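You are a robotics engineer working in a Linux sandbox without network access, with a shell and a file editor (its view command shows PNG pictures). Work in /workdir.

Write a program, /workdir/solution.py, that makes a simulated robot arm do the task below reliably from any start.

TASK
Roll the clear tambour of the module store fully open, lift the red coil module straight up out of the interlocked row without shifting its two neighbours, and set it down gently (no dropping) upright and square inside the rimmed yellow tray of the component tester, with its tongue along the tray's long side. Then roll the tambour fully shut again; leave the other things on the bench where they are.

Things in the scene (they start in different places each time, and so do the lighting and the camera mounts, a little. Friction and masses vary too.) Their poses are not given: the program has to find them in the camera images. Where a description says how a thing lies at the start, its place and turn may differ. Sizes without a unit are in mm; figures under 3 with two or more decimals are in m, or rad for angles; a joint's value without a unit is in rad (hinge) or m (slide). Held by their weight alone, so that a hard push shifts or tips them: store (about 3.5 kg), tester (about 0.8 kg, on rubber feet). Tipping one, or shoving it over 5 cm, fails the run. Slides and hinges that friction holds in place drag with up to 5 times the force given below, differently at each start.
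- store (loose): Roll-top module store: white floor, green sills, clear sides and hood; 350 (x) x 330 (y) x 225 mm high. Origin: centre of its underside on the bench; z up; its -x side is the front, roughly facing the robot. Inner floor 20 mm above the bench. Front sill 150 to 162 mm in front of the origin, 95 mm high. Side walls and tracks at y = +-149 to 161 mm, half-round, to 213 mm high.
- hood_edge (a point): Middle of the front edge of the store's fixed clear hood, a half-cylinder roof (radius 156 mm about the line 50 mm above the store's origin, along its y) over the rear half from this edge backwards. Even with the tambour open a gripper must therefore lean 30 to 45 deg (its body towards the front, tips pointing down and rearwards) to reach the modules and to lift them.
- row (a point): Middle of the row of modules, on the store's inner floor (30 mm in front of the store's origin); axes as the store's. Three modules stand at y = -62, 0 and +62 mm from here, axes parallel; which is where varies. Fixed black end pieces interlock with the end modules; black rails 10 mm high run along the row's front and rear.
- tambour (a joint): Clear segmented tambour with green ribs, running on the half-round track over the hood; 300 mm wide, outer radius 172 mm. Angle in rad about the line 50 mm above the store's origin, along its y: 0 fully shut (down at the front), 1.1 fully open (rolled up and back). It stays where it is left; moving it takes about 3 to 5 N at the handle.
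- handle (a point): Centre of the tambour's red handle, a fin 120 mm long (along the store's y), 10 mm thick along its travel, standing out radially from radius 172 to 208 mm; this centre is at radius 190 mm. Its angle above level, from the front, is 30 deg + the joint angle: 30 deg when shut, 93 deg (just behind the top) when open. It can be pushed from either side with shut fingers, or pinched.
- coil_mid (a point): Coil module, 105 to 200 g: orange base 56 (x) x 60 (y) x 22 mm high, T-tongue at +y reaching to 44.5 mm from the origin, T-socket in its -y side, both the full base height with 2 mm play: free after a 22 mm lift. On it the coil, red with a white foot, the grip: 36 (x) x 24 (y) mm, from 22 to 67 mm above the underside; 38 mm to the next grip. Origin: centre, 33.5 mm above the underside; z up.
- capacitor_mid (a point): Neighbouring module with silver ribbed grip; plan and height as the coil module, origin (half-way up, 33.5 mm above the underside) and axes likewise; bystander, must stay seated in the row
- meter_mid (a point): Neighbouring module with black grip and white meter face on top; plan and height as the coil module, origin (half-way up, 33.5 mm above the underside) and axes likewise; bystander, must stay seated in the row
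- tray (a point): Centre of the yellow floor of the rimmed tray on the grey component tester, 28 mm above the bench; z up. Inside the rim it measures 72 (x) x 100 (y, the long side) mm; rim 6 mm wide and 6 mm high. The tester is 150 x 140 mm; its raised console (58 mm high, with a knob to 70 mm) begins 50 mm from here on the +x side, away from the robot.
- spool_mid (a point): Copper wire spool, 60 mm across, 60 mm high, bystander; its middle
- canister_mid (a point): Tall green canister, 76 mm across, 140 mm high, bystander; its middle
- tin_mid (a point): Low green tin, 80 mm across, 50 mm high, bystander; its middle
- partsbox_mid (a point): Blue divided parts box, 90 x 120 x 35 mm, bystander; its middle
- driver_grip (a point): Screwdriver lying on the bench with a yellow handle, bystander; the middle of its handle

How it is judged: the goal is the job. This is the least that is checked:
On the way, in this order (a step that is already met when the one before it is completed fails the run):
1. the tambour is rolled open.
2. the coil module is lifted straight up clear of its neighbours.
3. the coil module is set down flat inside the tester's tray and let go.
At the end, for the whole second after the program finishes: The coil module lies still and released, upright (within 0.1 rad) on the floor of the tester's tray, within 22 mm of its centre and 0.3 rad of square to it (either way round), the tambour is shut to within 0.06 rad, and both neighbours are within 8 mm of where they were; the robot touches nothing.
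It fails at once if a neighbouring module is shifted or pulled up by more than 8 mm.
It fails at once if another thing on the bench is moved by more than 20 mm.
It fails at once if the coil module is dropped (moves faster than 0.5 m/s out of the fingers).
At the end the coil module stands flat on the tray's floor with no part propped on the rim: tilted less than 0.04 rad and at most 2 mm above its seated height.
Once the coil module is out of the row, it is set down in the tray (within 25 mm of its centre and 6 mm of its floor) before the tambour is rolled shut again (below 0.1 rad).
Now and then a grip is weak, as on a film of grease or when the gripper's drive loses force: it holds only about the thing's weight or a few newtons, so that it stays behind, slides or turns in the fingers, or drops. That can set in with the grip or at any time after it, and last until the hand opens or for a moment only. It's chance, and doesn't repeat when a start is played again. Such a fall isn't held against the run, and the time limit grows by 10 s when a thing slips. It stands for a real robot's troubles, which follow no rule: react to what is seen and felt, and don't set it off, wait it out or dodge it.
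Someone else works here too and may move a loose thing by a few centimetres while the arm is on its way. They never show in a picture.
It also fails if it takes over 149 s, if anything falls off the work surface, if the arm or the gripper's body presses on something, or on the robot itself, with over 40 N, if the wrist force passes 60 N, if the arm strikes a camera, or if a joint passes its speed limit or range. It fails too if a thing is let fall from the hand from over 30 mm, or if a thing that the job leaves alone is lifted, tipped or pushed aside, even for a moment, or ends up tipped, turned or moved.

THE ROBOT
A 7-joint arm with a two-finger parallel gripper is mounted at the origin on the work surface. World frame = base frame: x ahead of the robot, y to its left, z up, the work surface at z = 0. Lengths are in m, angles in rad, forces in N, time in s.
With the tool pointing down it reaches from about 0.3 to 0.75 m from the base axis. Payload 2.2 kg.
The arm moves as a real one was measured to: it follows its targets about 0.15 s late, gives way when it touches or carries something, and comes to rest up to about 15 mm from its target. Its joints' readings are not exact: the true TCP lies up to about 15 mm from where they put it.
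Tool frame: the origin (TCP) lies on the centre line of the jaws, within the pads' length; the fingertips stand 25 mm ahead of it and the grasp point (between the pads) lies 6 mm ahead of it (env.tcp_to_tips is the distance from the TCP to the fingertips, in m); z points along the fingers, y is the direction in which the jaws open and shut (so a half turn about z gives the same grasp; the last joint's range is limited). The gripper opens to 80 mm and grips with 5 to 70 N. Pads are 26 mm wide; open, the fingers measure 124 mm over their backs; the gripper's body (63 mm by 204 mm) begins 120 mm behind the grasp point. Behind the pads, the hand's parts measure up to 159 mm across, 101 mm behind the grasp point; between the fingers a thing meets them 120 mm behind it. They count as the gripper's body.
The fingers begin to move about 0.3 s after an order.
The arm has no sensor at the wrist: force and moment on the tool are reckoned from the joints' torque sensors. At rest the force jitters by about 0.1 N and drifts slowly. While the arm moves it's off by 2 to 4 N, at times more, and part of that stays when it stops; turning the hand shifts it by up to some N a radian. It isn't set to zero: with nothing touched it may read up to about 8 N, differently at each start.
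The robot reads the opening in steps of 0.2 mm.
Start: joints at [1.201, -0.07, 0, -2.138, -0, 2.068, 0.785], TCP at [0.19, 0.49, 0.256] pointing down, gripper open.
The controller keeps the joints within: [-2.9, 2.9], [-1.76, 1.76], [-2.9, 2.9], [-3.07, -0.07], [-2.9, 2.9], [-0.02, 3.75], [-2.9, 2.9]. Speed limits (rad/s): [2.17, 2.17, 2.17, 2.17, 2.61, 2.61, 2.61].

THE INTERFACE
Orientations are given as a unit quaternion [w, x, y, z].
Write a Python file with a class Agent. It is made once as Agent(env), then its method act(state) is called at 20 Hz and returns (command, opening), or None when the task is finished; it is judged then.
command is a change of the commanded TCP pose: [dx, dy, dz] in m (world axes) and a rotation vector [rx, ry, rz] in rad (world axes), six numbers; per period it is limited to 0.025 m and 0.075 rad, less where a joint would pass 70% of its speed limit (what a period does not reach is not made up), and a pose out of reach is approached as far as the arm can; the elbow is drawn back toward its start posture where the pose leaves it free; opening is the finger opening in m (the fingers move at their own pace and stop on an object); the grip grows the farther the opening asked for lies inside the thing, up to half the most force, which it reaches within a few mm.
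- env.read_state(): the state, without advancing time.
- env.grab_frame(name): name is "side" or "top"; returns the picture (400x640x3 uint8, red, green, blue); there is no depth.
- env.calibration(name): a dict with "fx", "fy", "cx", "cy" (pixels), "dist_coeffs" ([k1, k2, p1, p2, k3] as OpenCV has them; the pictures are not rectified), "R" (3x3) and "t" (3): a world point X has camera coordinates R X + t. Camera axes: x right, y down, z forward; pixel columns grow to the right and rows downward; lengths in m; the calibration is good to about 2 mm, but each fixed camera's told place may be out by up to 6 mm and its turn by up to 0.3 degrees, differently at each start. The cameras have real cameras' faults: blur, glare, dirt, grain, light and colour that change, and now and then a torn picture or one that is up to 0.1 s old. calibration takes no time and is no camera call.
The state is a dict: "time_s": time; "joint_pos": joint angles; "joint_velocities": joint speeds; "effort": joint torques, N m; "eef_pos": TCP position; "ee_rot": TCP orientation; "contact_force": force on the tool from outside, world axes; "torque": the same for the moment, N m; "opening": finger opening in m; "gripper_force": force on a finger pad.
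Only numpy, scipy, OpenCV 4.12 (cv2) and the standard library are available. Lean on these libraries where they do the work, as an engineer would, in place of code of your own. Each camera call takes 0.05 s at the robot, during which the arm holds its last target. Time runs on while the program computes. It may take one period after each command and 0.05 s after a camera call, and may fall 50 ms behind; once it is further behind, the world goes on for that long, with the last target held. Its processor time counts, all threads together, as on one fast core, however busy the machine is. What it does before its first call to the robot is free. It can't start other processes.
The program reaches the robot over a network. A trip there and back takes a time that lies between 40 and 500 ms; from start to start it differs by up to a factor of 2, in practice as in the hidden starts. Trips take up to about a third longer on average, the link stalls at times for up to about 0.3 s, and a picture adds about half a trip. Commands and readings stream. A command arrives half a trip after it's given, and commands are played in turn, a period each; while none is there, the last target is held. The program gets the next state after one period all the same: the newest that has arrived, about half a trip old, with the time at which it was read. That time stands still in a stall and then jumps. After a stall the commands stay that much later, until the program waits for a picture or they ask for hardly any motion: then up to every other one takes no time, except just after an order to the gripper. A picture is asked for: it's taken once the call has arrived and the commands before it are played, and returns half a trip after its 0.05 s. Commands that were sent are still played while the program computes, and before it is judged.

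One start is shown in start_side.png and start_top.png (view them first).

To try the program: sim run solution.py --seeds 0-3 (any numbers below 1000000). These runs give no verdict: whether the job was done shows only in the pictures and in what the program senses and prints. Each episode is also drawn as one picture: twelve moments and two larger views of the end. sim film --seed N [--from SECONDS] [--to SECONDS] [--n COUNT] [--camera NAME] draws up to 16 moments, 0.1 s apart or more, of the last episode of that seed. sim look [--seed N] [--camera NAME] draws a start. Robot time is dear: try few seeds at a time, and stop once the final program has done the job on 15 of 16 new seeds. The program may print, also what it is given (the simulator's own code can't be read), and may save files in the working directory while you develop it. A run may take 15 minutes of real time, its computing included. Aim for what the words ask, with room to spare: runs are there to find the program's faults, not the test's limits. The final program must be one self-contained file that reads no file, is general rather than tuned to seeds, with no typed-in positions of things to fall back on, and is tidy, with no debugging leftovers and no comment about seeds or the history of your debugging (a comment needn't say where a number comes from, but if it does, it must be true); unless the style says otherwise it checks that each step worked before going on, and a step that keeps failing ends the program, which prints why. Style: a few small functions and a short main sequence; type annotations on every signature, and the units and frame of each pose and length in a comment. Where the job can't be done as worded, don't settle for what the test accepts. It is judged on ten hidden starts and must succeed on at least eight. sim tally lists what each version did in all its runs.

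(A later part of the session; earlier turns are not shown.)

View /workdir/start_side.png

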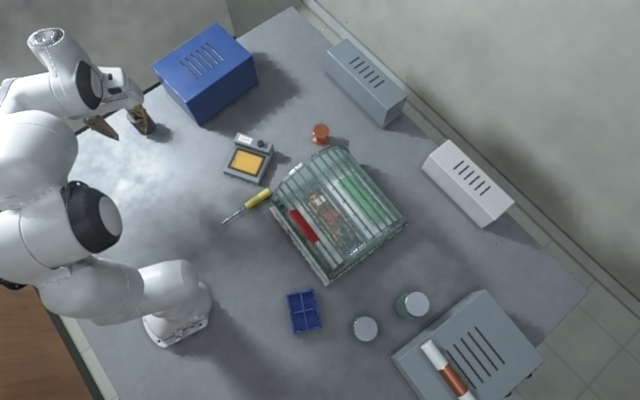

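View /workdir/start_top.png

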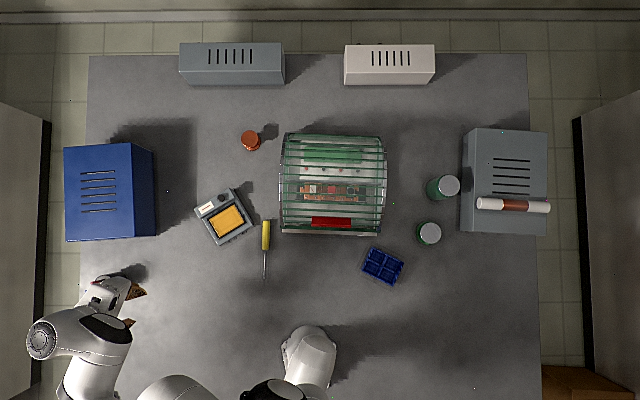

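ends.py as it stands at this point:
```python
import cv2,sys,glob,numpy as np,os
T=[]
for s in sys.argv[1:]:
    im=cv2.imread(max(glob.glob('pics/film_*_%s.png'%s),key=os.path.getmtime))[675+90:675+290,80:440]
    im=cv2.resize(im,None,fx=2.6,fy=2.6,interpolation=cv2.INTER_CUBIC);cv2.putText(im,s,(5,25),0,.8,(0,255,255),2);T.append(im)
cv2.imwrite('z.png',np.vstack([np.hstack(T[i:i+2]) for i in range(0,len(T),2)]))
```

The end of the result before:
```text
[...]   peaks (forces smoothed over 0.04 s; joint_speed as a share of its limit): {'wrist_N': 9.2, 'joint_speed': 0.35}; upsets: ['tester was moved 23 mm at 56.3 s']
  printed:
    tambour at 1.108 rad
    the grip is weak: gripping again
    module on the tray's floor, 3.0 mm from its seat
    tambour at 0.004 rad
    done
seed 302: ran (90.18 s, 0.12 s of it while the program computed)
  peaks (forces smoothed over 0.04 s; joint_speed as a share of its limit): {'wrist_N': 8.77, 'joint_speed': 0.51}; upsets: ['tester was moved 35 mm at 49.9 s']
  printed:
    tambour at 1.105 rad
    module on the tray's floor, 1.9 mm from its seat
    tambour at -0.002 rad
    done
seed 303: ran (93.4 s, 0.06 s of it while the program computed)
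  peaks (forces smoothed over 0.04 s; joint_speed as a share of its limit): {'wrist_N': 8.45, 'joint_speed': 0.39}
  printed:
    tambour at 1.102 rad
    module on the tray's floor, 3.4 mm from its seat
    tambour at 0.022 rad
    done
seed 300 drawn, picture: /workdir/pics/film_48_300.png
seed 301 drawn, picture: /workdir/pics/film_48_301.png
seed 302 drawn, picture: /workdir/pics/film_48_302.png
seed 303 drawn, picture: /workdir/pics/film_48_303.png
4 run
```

```bash
cd /workdir && python3 ends.py 300 301 302 303
```

View /workdir/z.png

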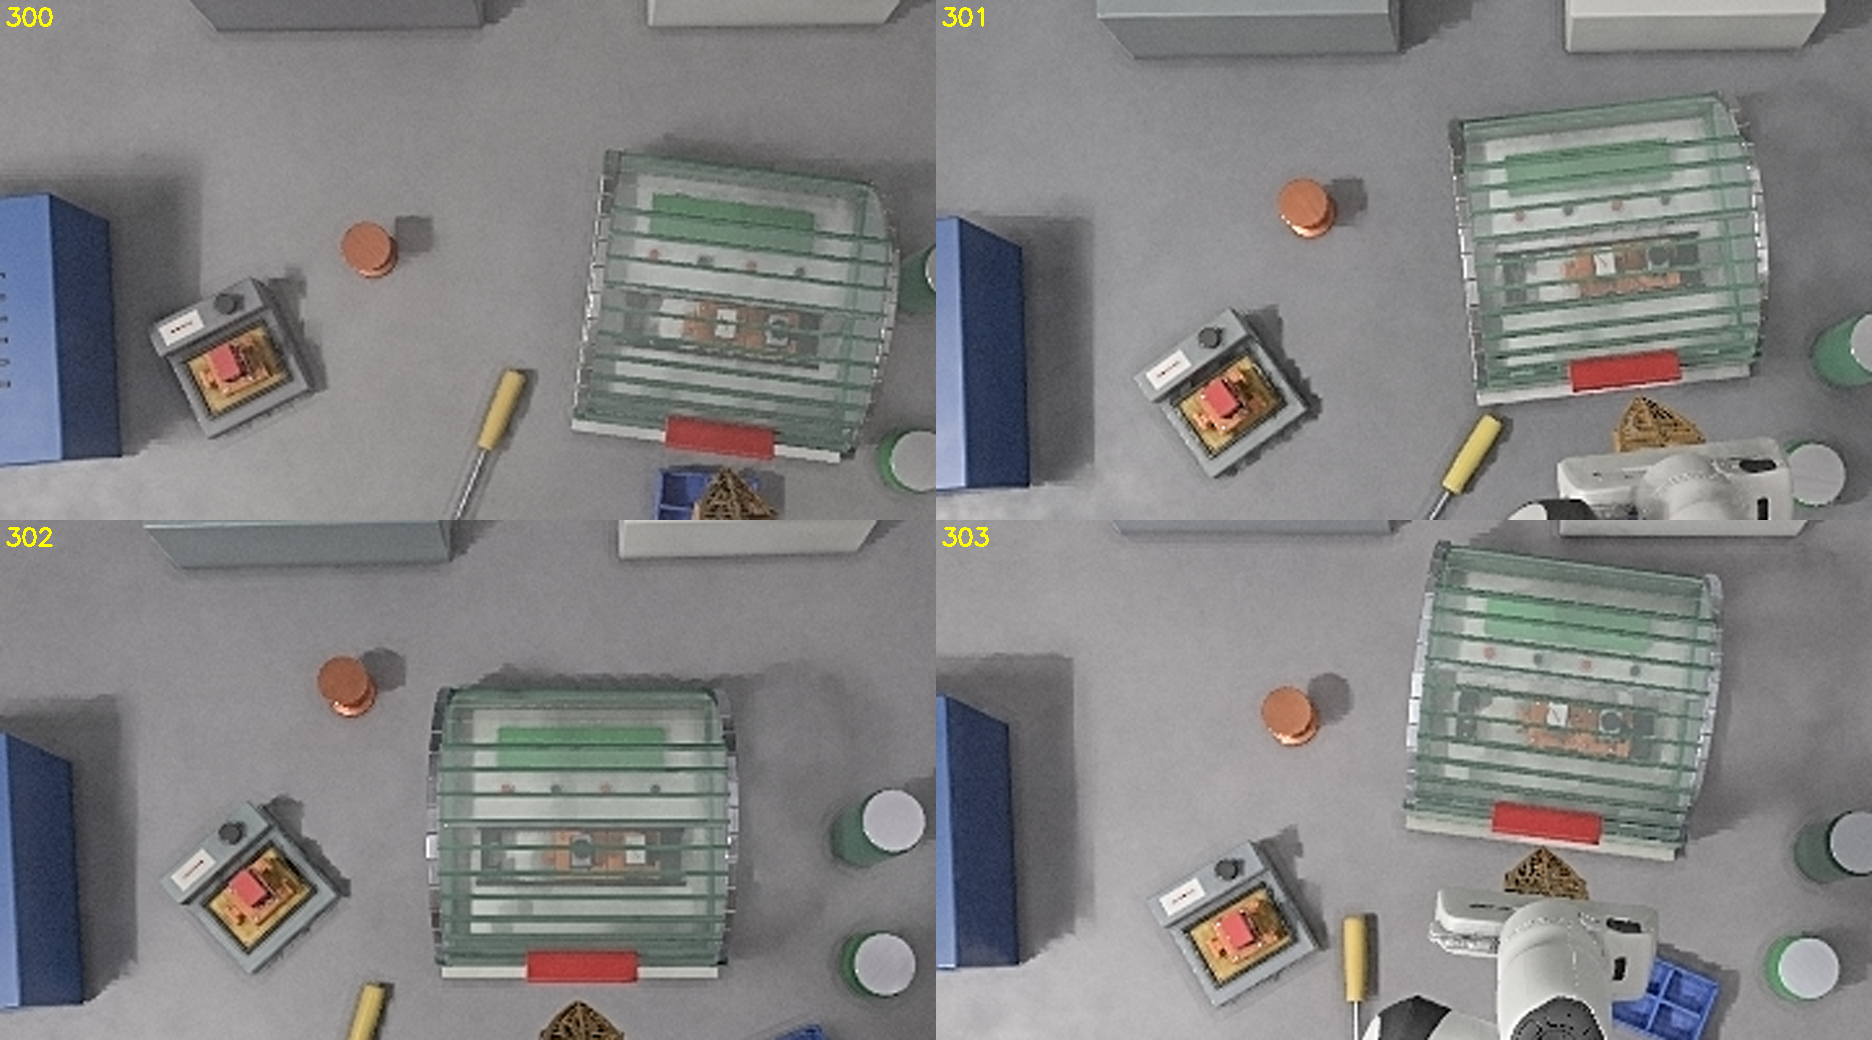

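```bash
cd /workdir && sim run solution.py --seeds 304-307 | grep -v drawn | sed 's/(forces smoothed.*limit)//' | cut -c1-220; python3 ends.py 304 305 306 307
```

View /workdir/z.png

```text
seed 304: ran (90.66 s, 0.12 s of it while the program computed)
  peaks : {'wrist_N': 10.1, 'joint_speed': 0.6}
  printed:
    tambour at 1.099 rad
    module on the tray's floor, 1.0 mm from its seat
    tambour at 0.001 rad
    done
seed 305: ran (99.99 s, 0.11 s of it while the program computed)
  peaks : {'wrist_N': 9.6, 'joint_speed': 0.37}; upsets: ['tester was moved 32 mm at 2.6 s']
  printed:
    tambour at 1.105 rad
    the grip is weak: gripping again
    module on the tray's floor, 1.8 mm from its seat
    tambour at -0.002 rad
    done
seed 306: ran (88.11 s, 0.12 s of it while the program computed)
  peaks : {'wrist_N': 8.74, 'joint_speed': 0.38}; upsets: ['tester was moved 31 mm at 3.2 s']
  printed:
    tambour at 1.099 rad
    module on the tray's floor, 2.3 mm from its seat
    tambour at -0.002 rad
    done
seed 307: ran (84.62 s, 0.12 s of it while the program computed)
  peaks : {'wrist_N': 11.13, 'joint_speed': 0.62}
  printed:
    tambour at 1.102 rad
    module on the tray's floor, 2.3 mm from its seat
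    tambour at -0.050 rad
    done
4 run
```

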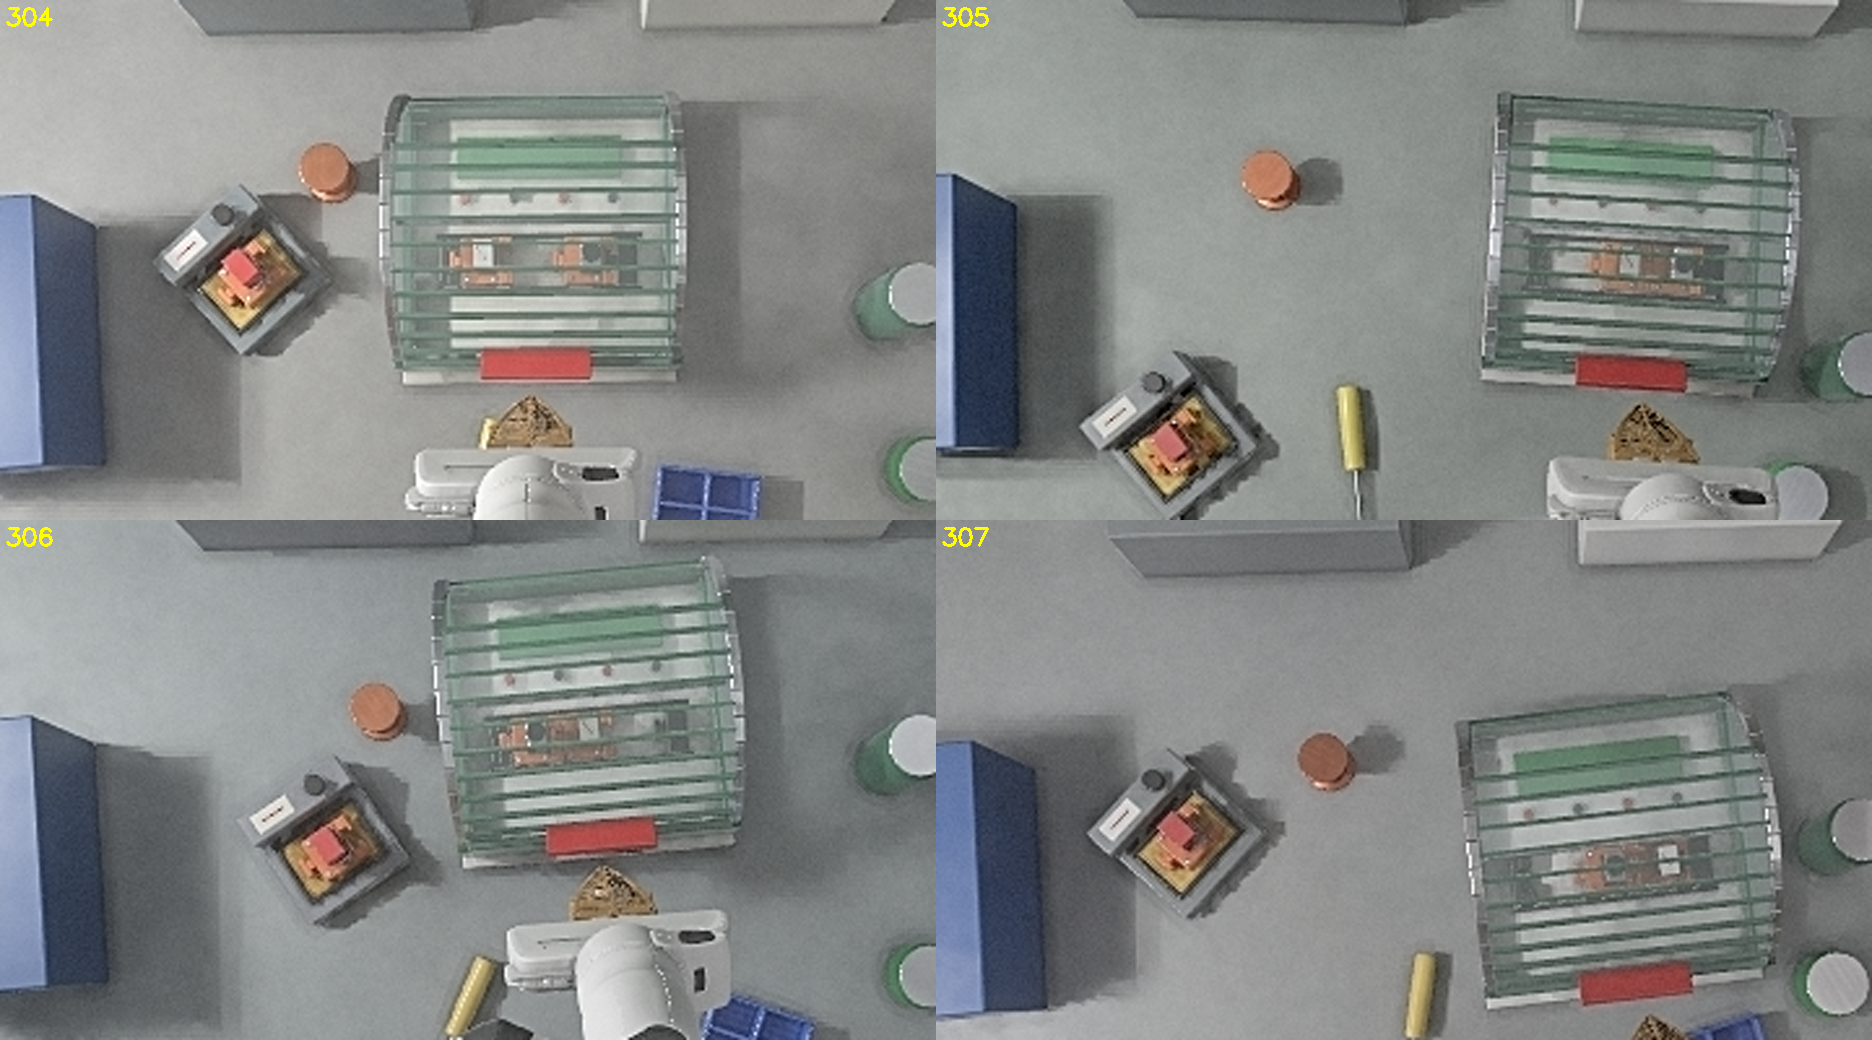

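```bash
cd /workdir && sim run solution.py --seeds 308-311 | grep -v drawn | sed 's/(forces smoothed.*limit)//' | cut -c1-220; python3 ends.py 308 309 310 311
```

View /workdir/z.png

```text
seed 308: ran (91.93 s, 0.11 s of it while the program computed)
  peaks : {'wrist_N': 9.15, 'joint_speed': 0.39}; upsets: ['tester was moved 21 mm at 2.9 s']
  printed:
    tambour at 1.099 rad
    module on the tray's floor, 0.8 mm from its seat
    tambour at 0.013 rad
    done
seed 309: ran (90.52 s, 0.11 s of it while the program computed)
  peaks : {'wrist_N': 8.01, 'joint_speed': 0.39}
  printed:
    tambour at 1.102 rad
    module on the tray's floor, 0.4 mm from its seat
    tambour at 0.001 rad
    done
seed 310: ran (88.98 s, 0.11 s of it while the program computed)
  peaks : {'wrist_N': 9.3, 'joint_speed': 0.38}
  printed:
    tambour at 1.102 rad
    module on the tray's floor, 1.2 mm from its seat
    tambour at 0.010 rad
    done
seed 311: ran (90.02 s, 0.12 s of it while the program computed)
  peaks : {'wrist_N': 8.03, 'joint_speed': 0.61}
  printed:
    tambour at 1.102 rad
    module on the tray's floor, 1.5 mm from its seat
    tambour at -0.005 rad
    done
4 run
```

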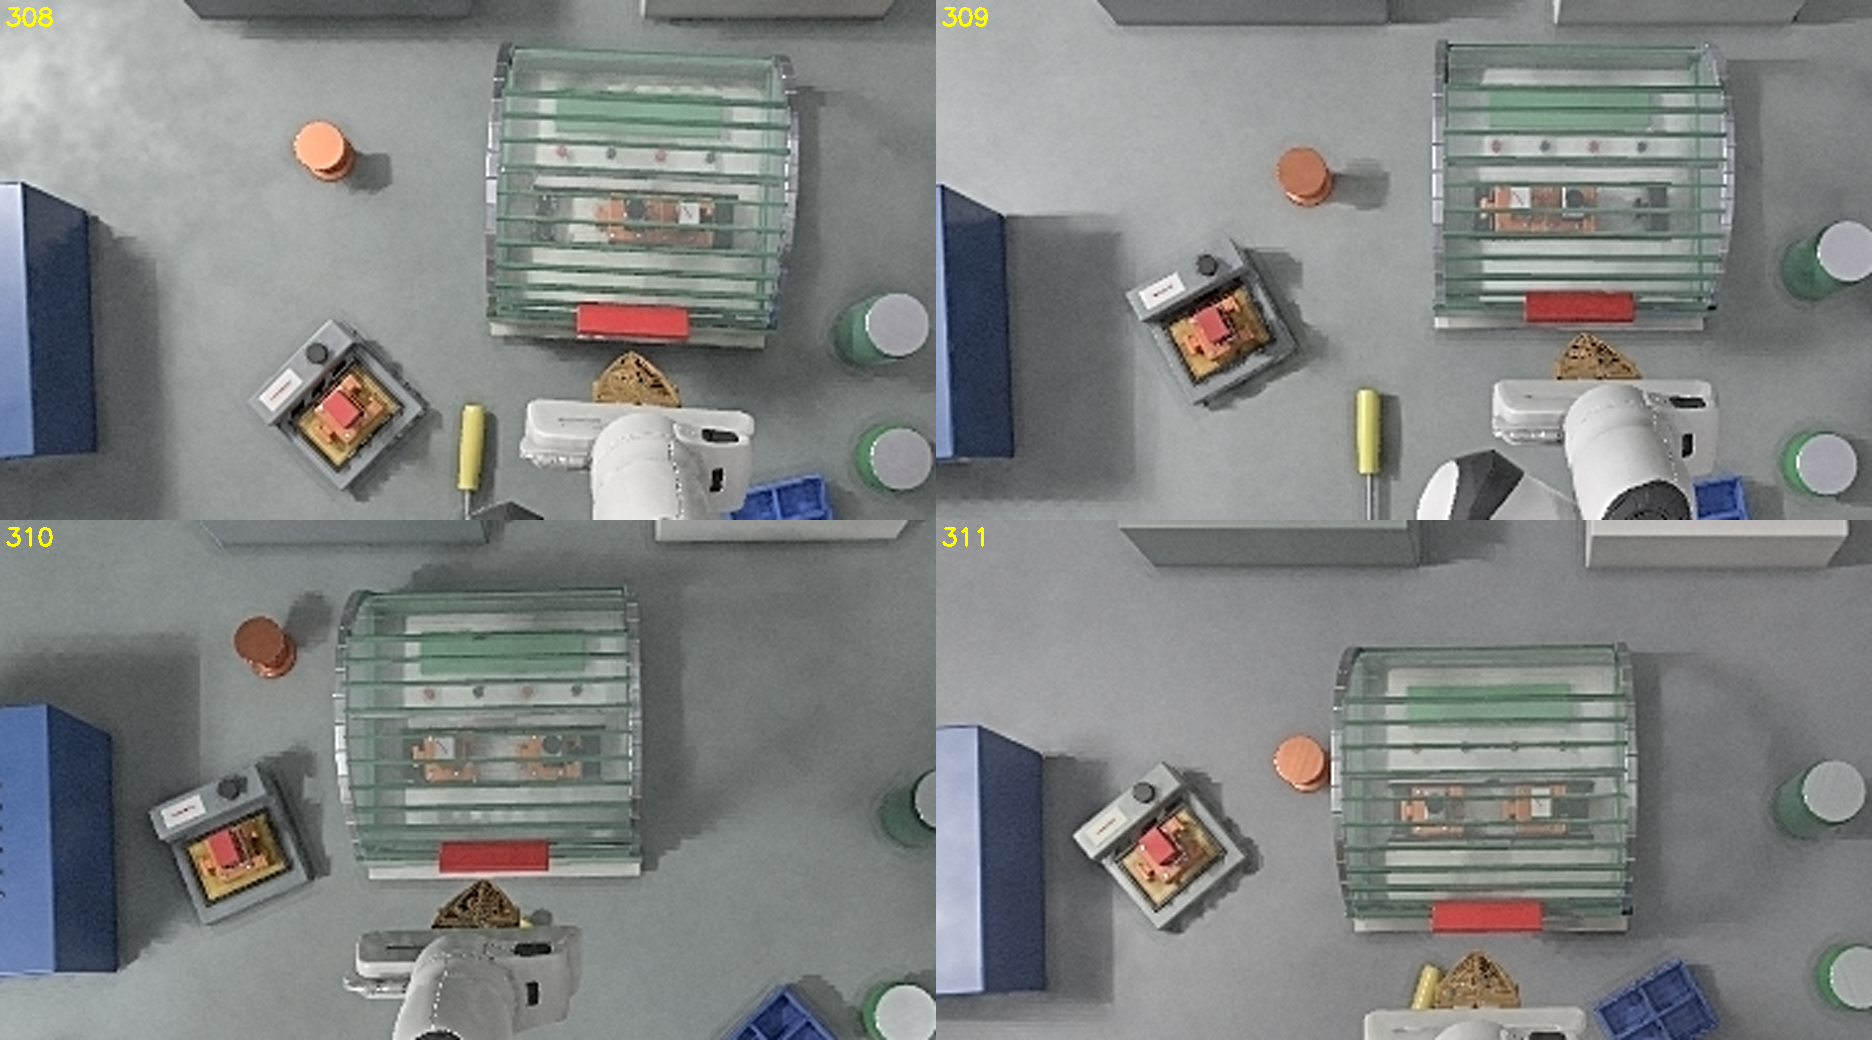

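```bash
cd /workdir && sim run solution.py --seeds 312-315 | grep -v drawn | sed 's/(forces smoothed.*limit)//' | cut -c1-220; python3 ends.py 312 313 314 315; sim tally | tail -4; awk 'length>100' solution.py | wc -l; grep -n -i -e seed -e debug -e "open(" -e TODO solution.py; python3 -m pyflakes solution.py 2>&1 | head
```

View /workdir/z.png

```text
seed 312: ran (89.93 s, 0.12 s of it while the program computed)
  peaks : {'wrist_N': 12.46, 'joint_speed': 0.45}; upsets: ['tester was moved 31 mm at 50.5 s']
  printed:
    tambour at 1.108 rad
    module on the tray's floor, 1.3 mm from its seat
    tambour at 0.004 rad
    done
seed 313: ran (92.67 s, 0.1 s of it while the program computed)
  peaks : {'wrist_N': 9.68, 'joint_speed': 0.38}; upsets: ['tester was moved 16 mm at 51.3 s']
  printed:
    tambour at 1.102 rad
    module on the tray's floor, 3.3 mm from its seat
    tambour at 0.004 rad
    done
seed 314: ran (97.76 s, 0.12 s of it while the program computed)
  peaks : {'wrist_N': 7.94, 'joint_speed': 0.37}; upsets: ['tester was moved 18 mm at 57.4 s']
  printed:
    tambour at 1.108 rad
    the grip is weak: gripping again
    module on the tray's floor, 1.3 mm from its seat
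    tambour at 0.013 rad
    done
seed 315: ran (87.71 s, 0.05 s of it while the program computed)
  peaks : {'wrist_N': 7.25, 'joint_speed': 0.43}
  printed:
    tambour at 1.105 rad
    module on the tray's floor, 0.3 mm from its seat
    tambour at -0.002 rad
    done
4 run
version 14, inj_drop2.py: 1 runs, on seeds 107; peak wrist force 11 N, highest fall 28 mm, largest shift of a thing to be left alone 1 mm
version 15, solution.py: 8 runs, on seeds 200-207; peak wrist force 12 N, highest fall 0 mm, largest shift of a thing to be left alone 2 mm
version 16, dbg.py: 2 runs, on seeds 204-205; peak wrist force 11 N, highest fall 0 mm, largest shift of a thing to be left alone 1 mm
version 17, solution.py as it stands: 16 runs, on seeds 300-315; peak wrist force 12 N, highest fall 0 mm, largest shift of a thing to be left alone 2 mm
0
```

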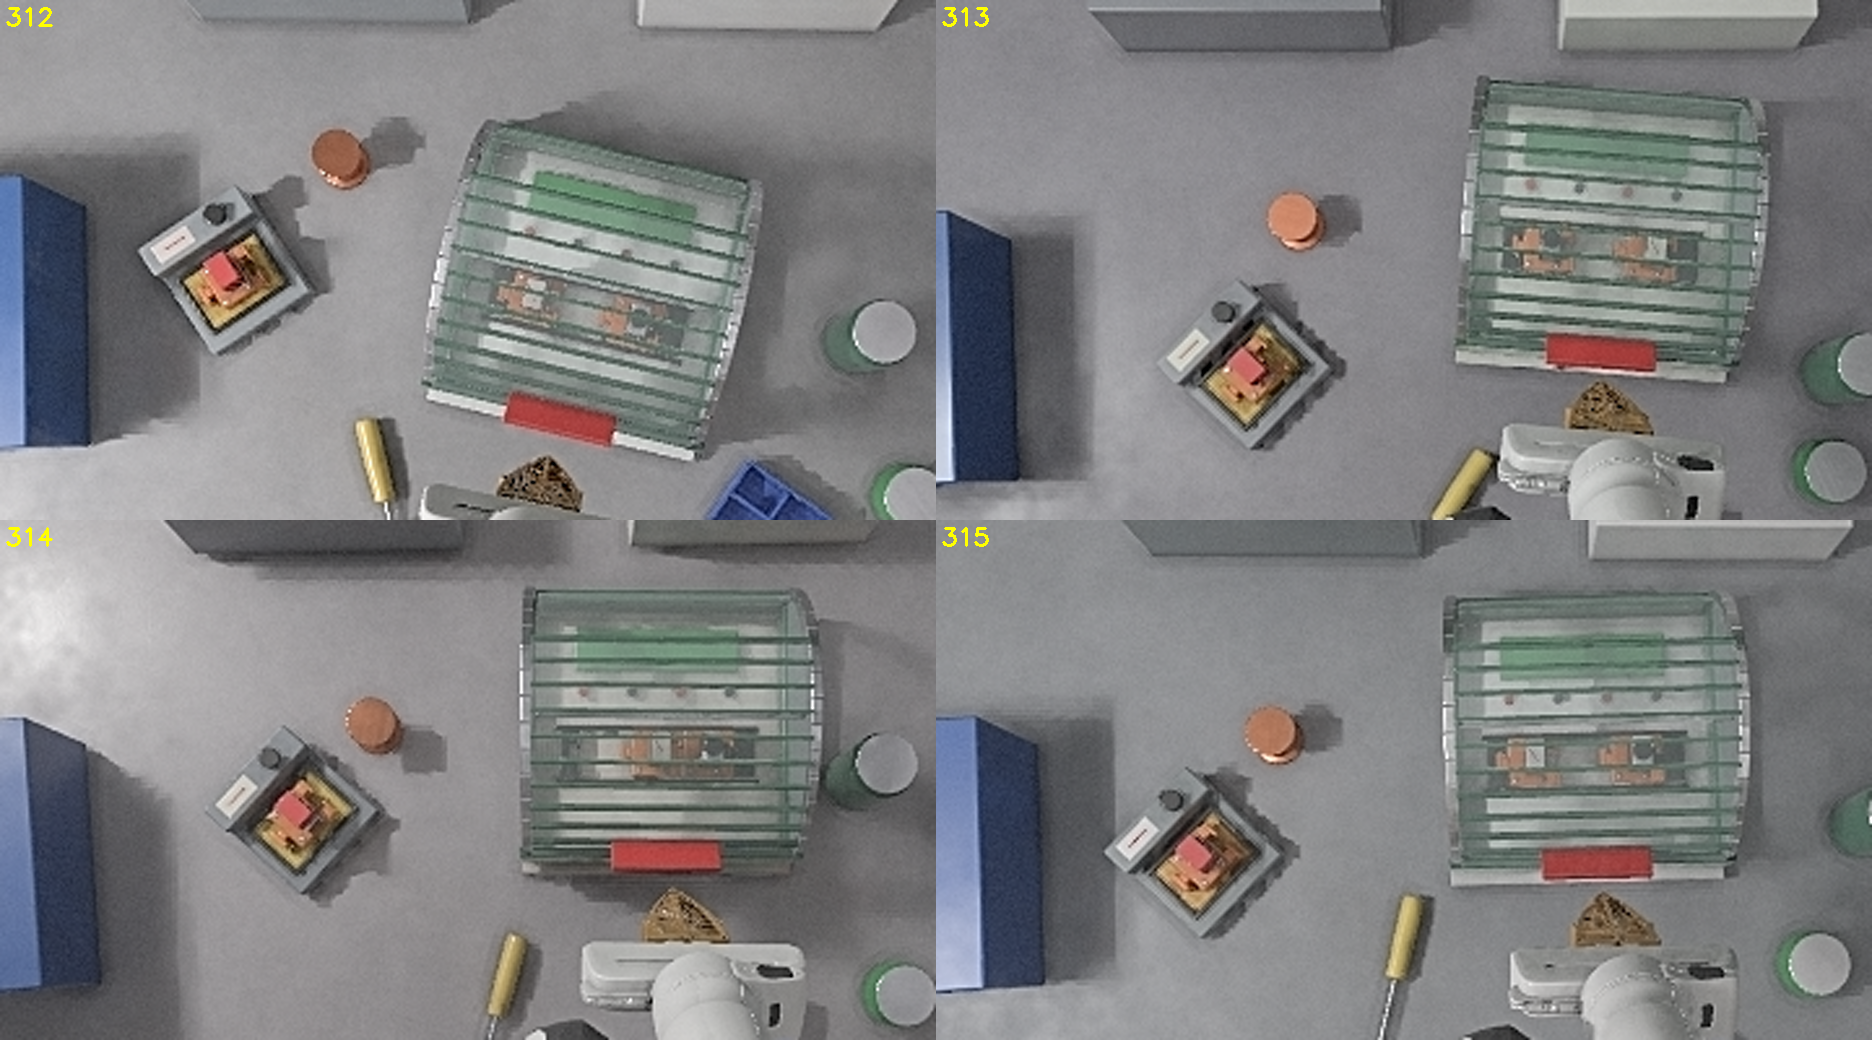

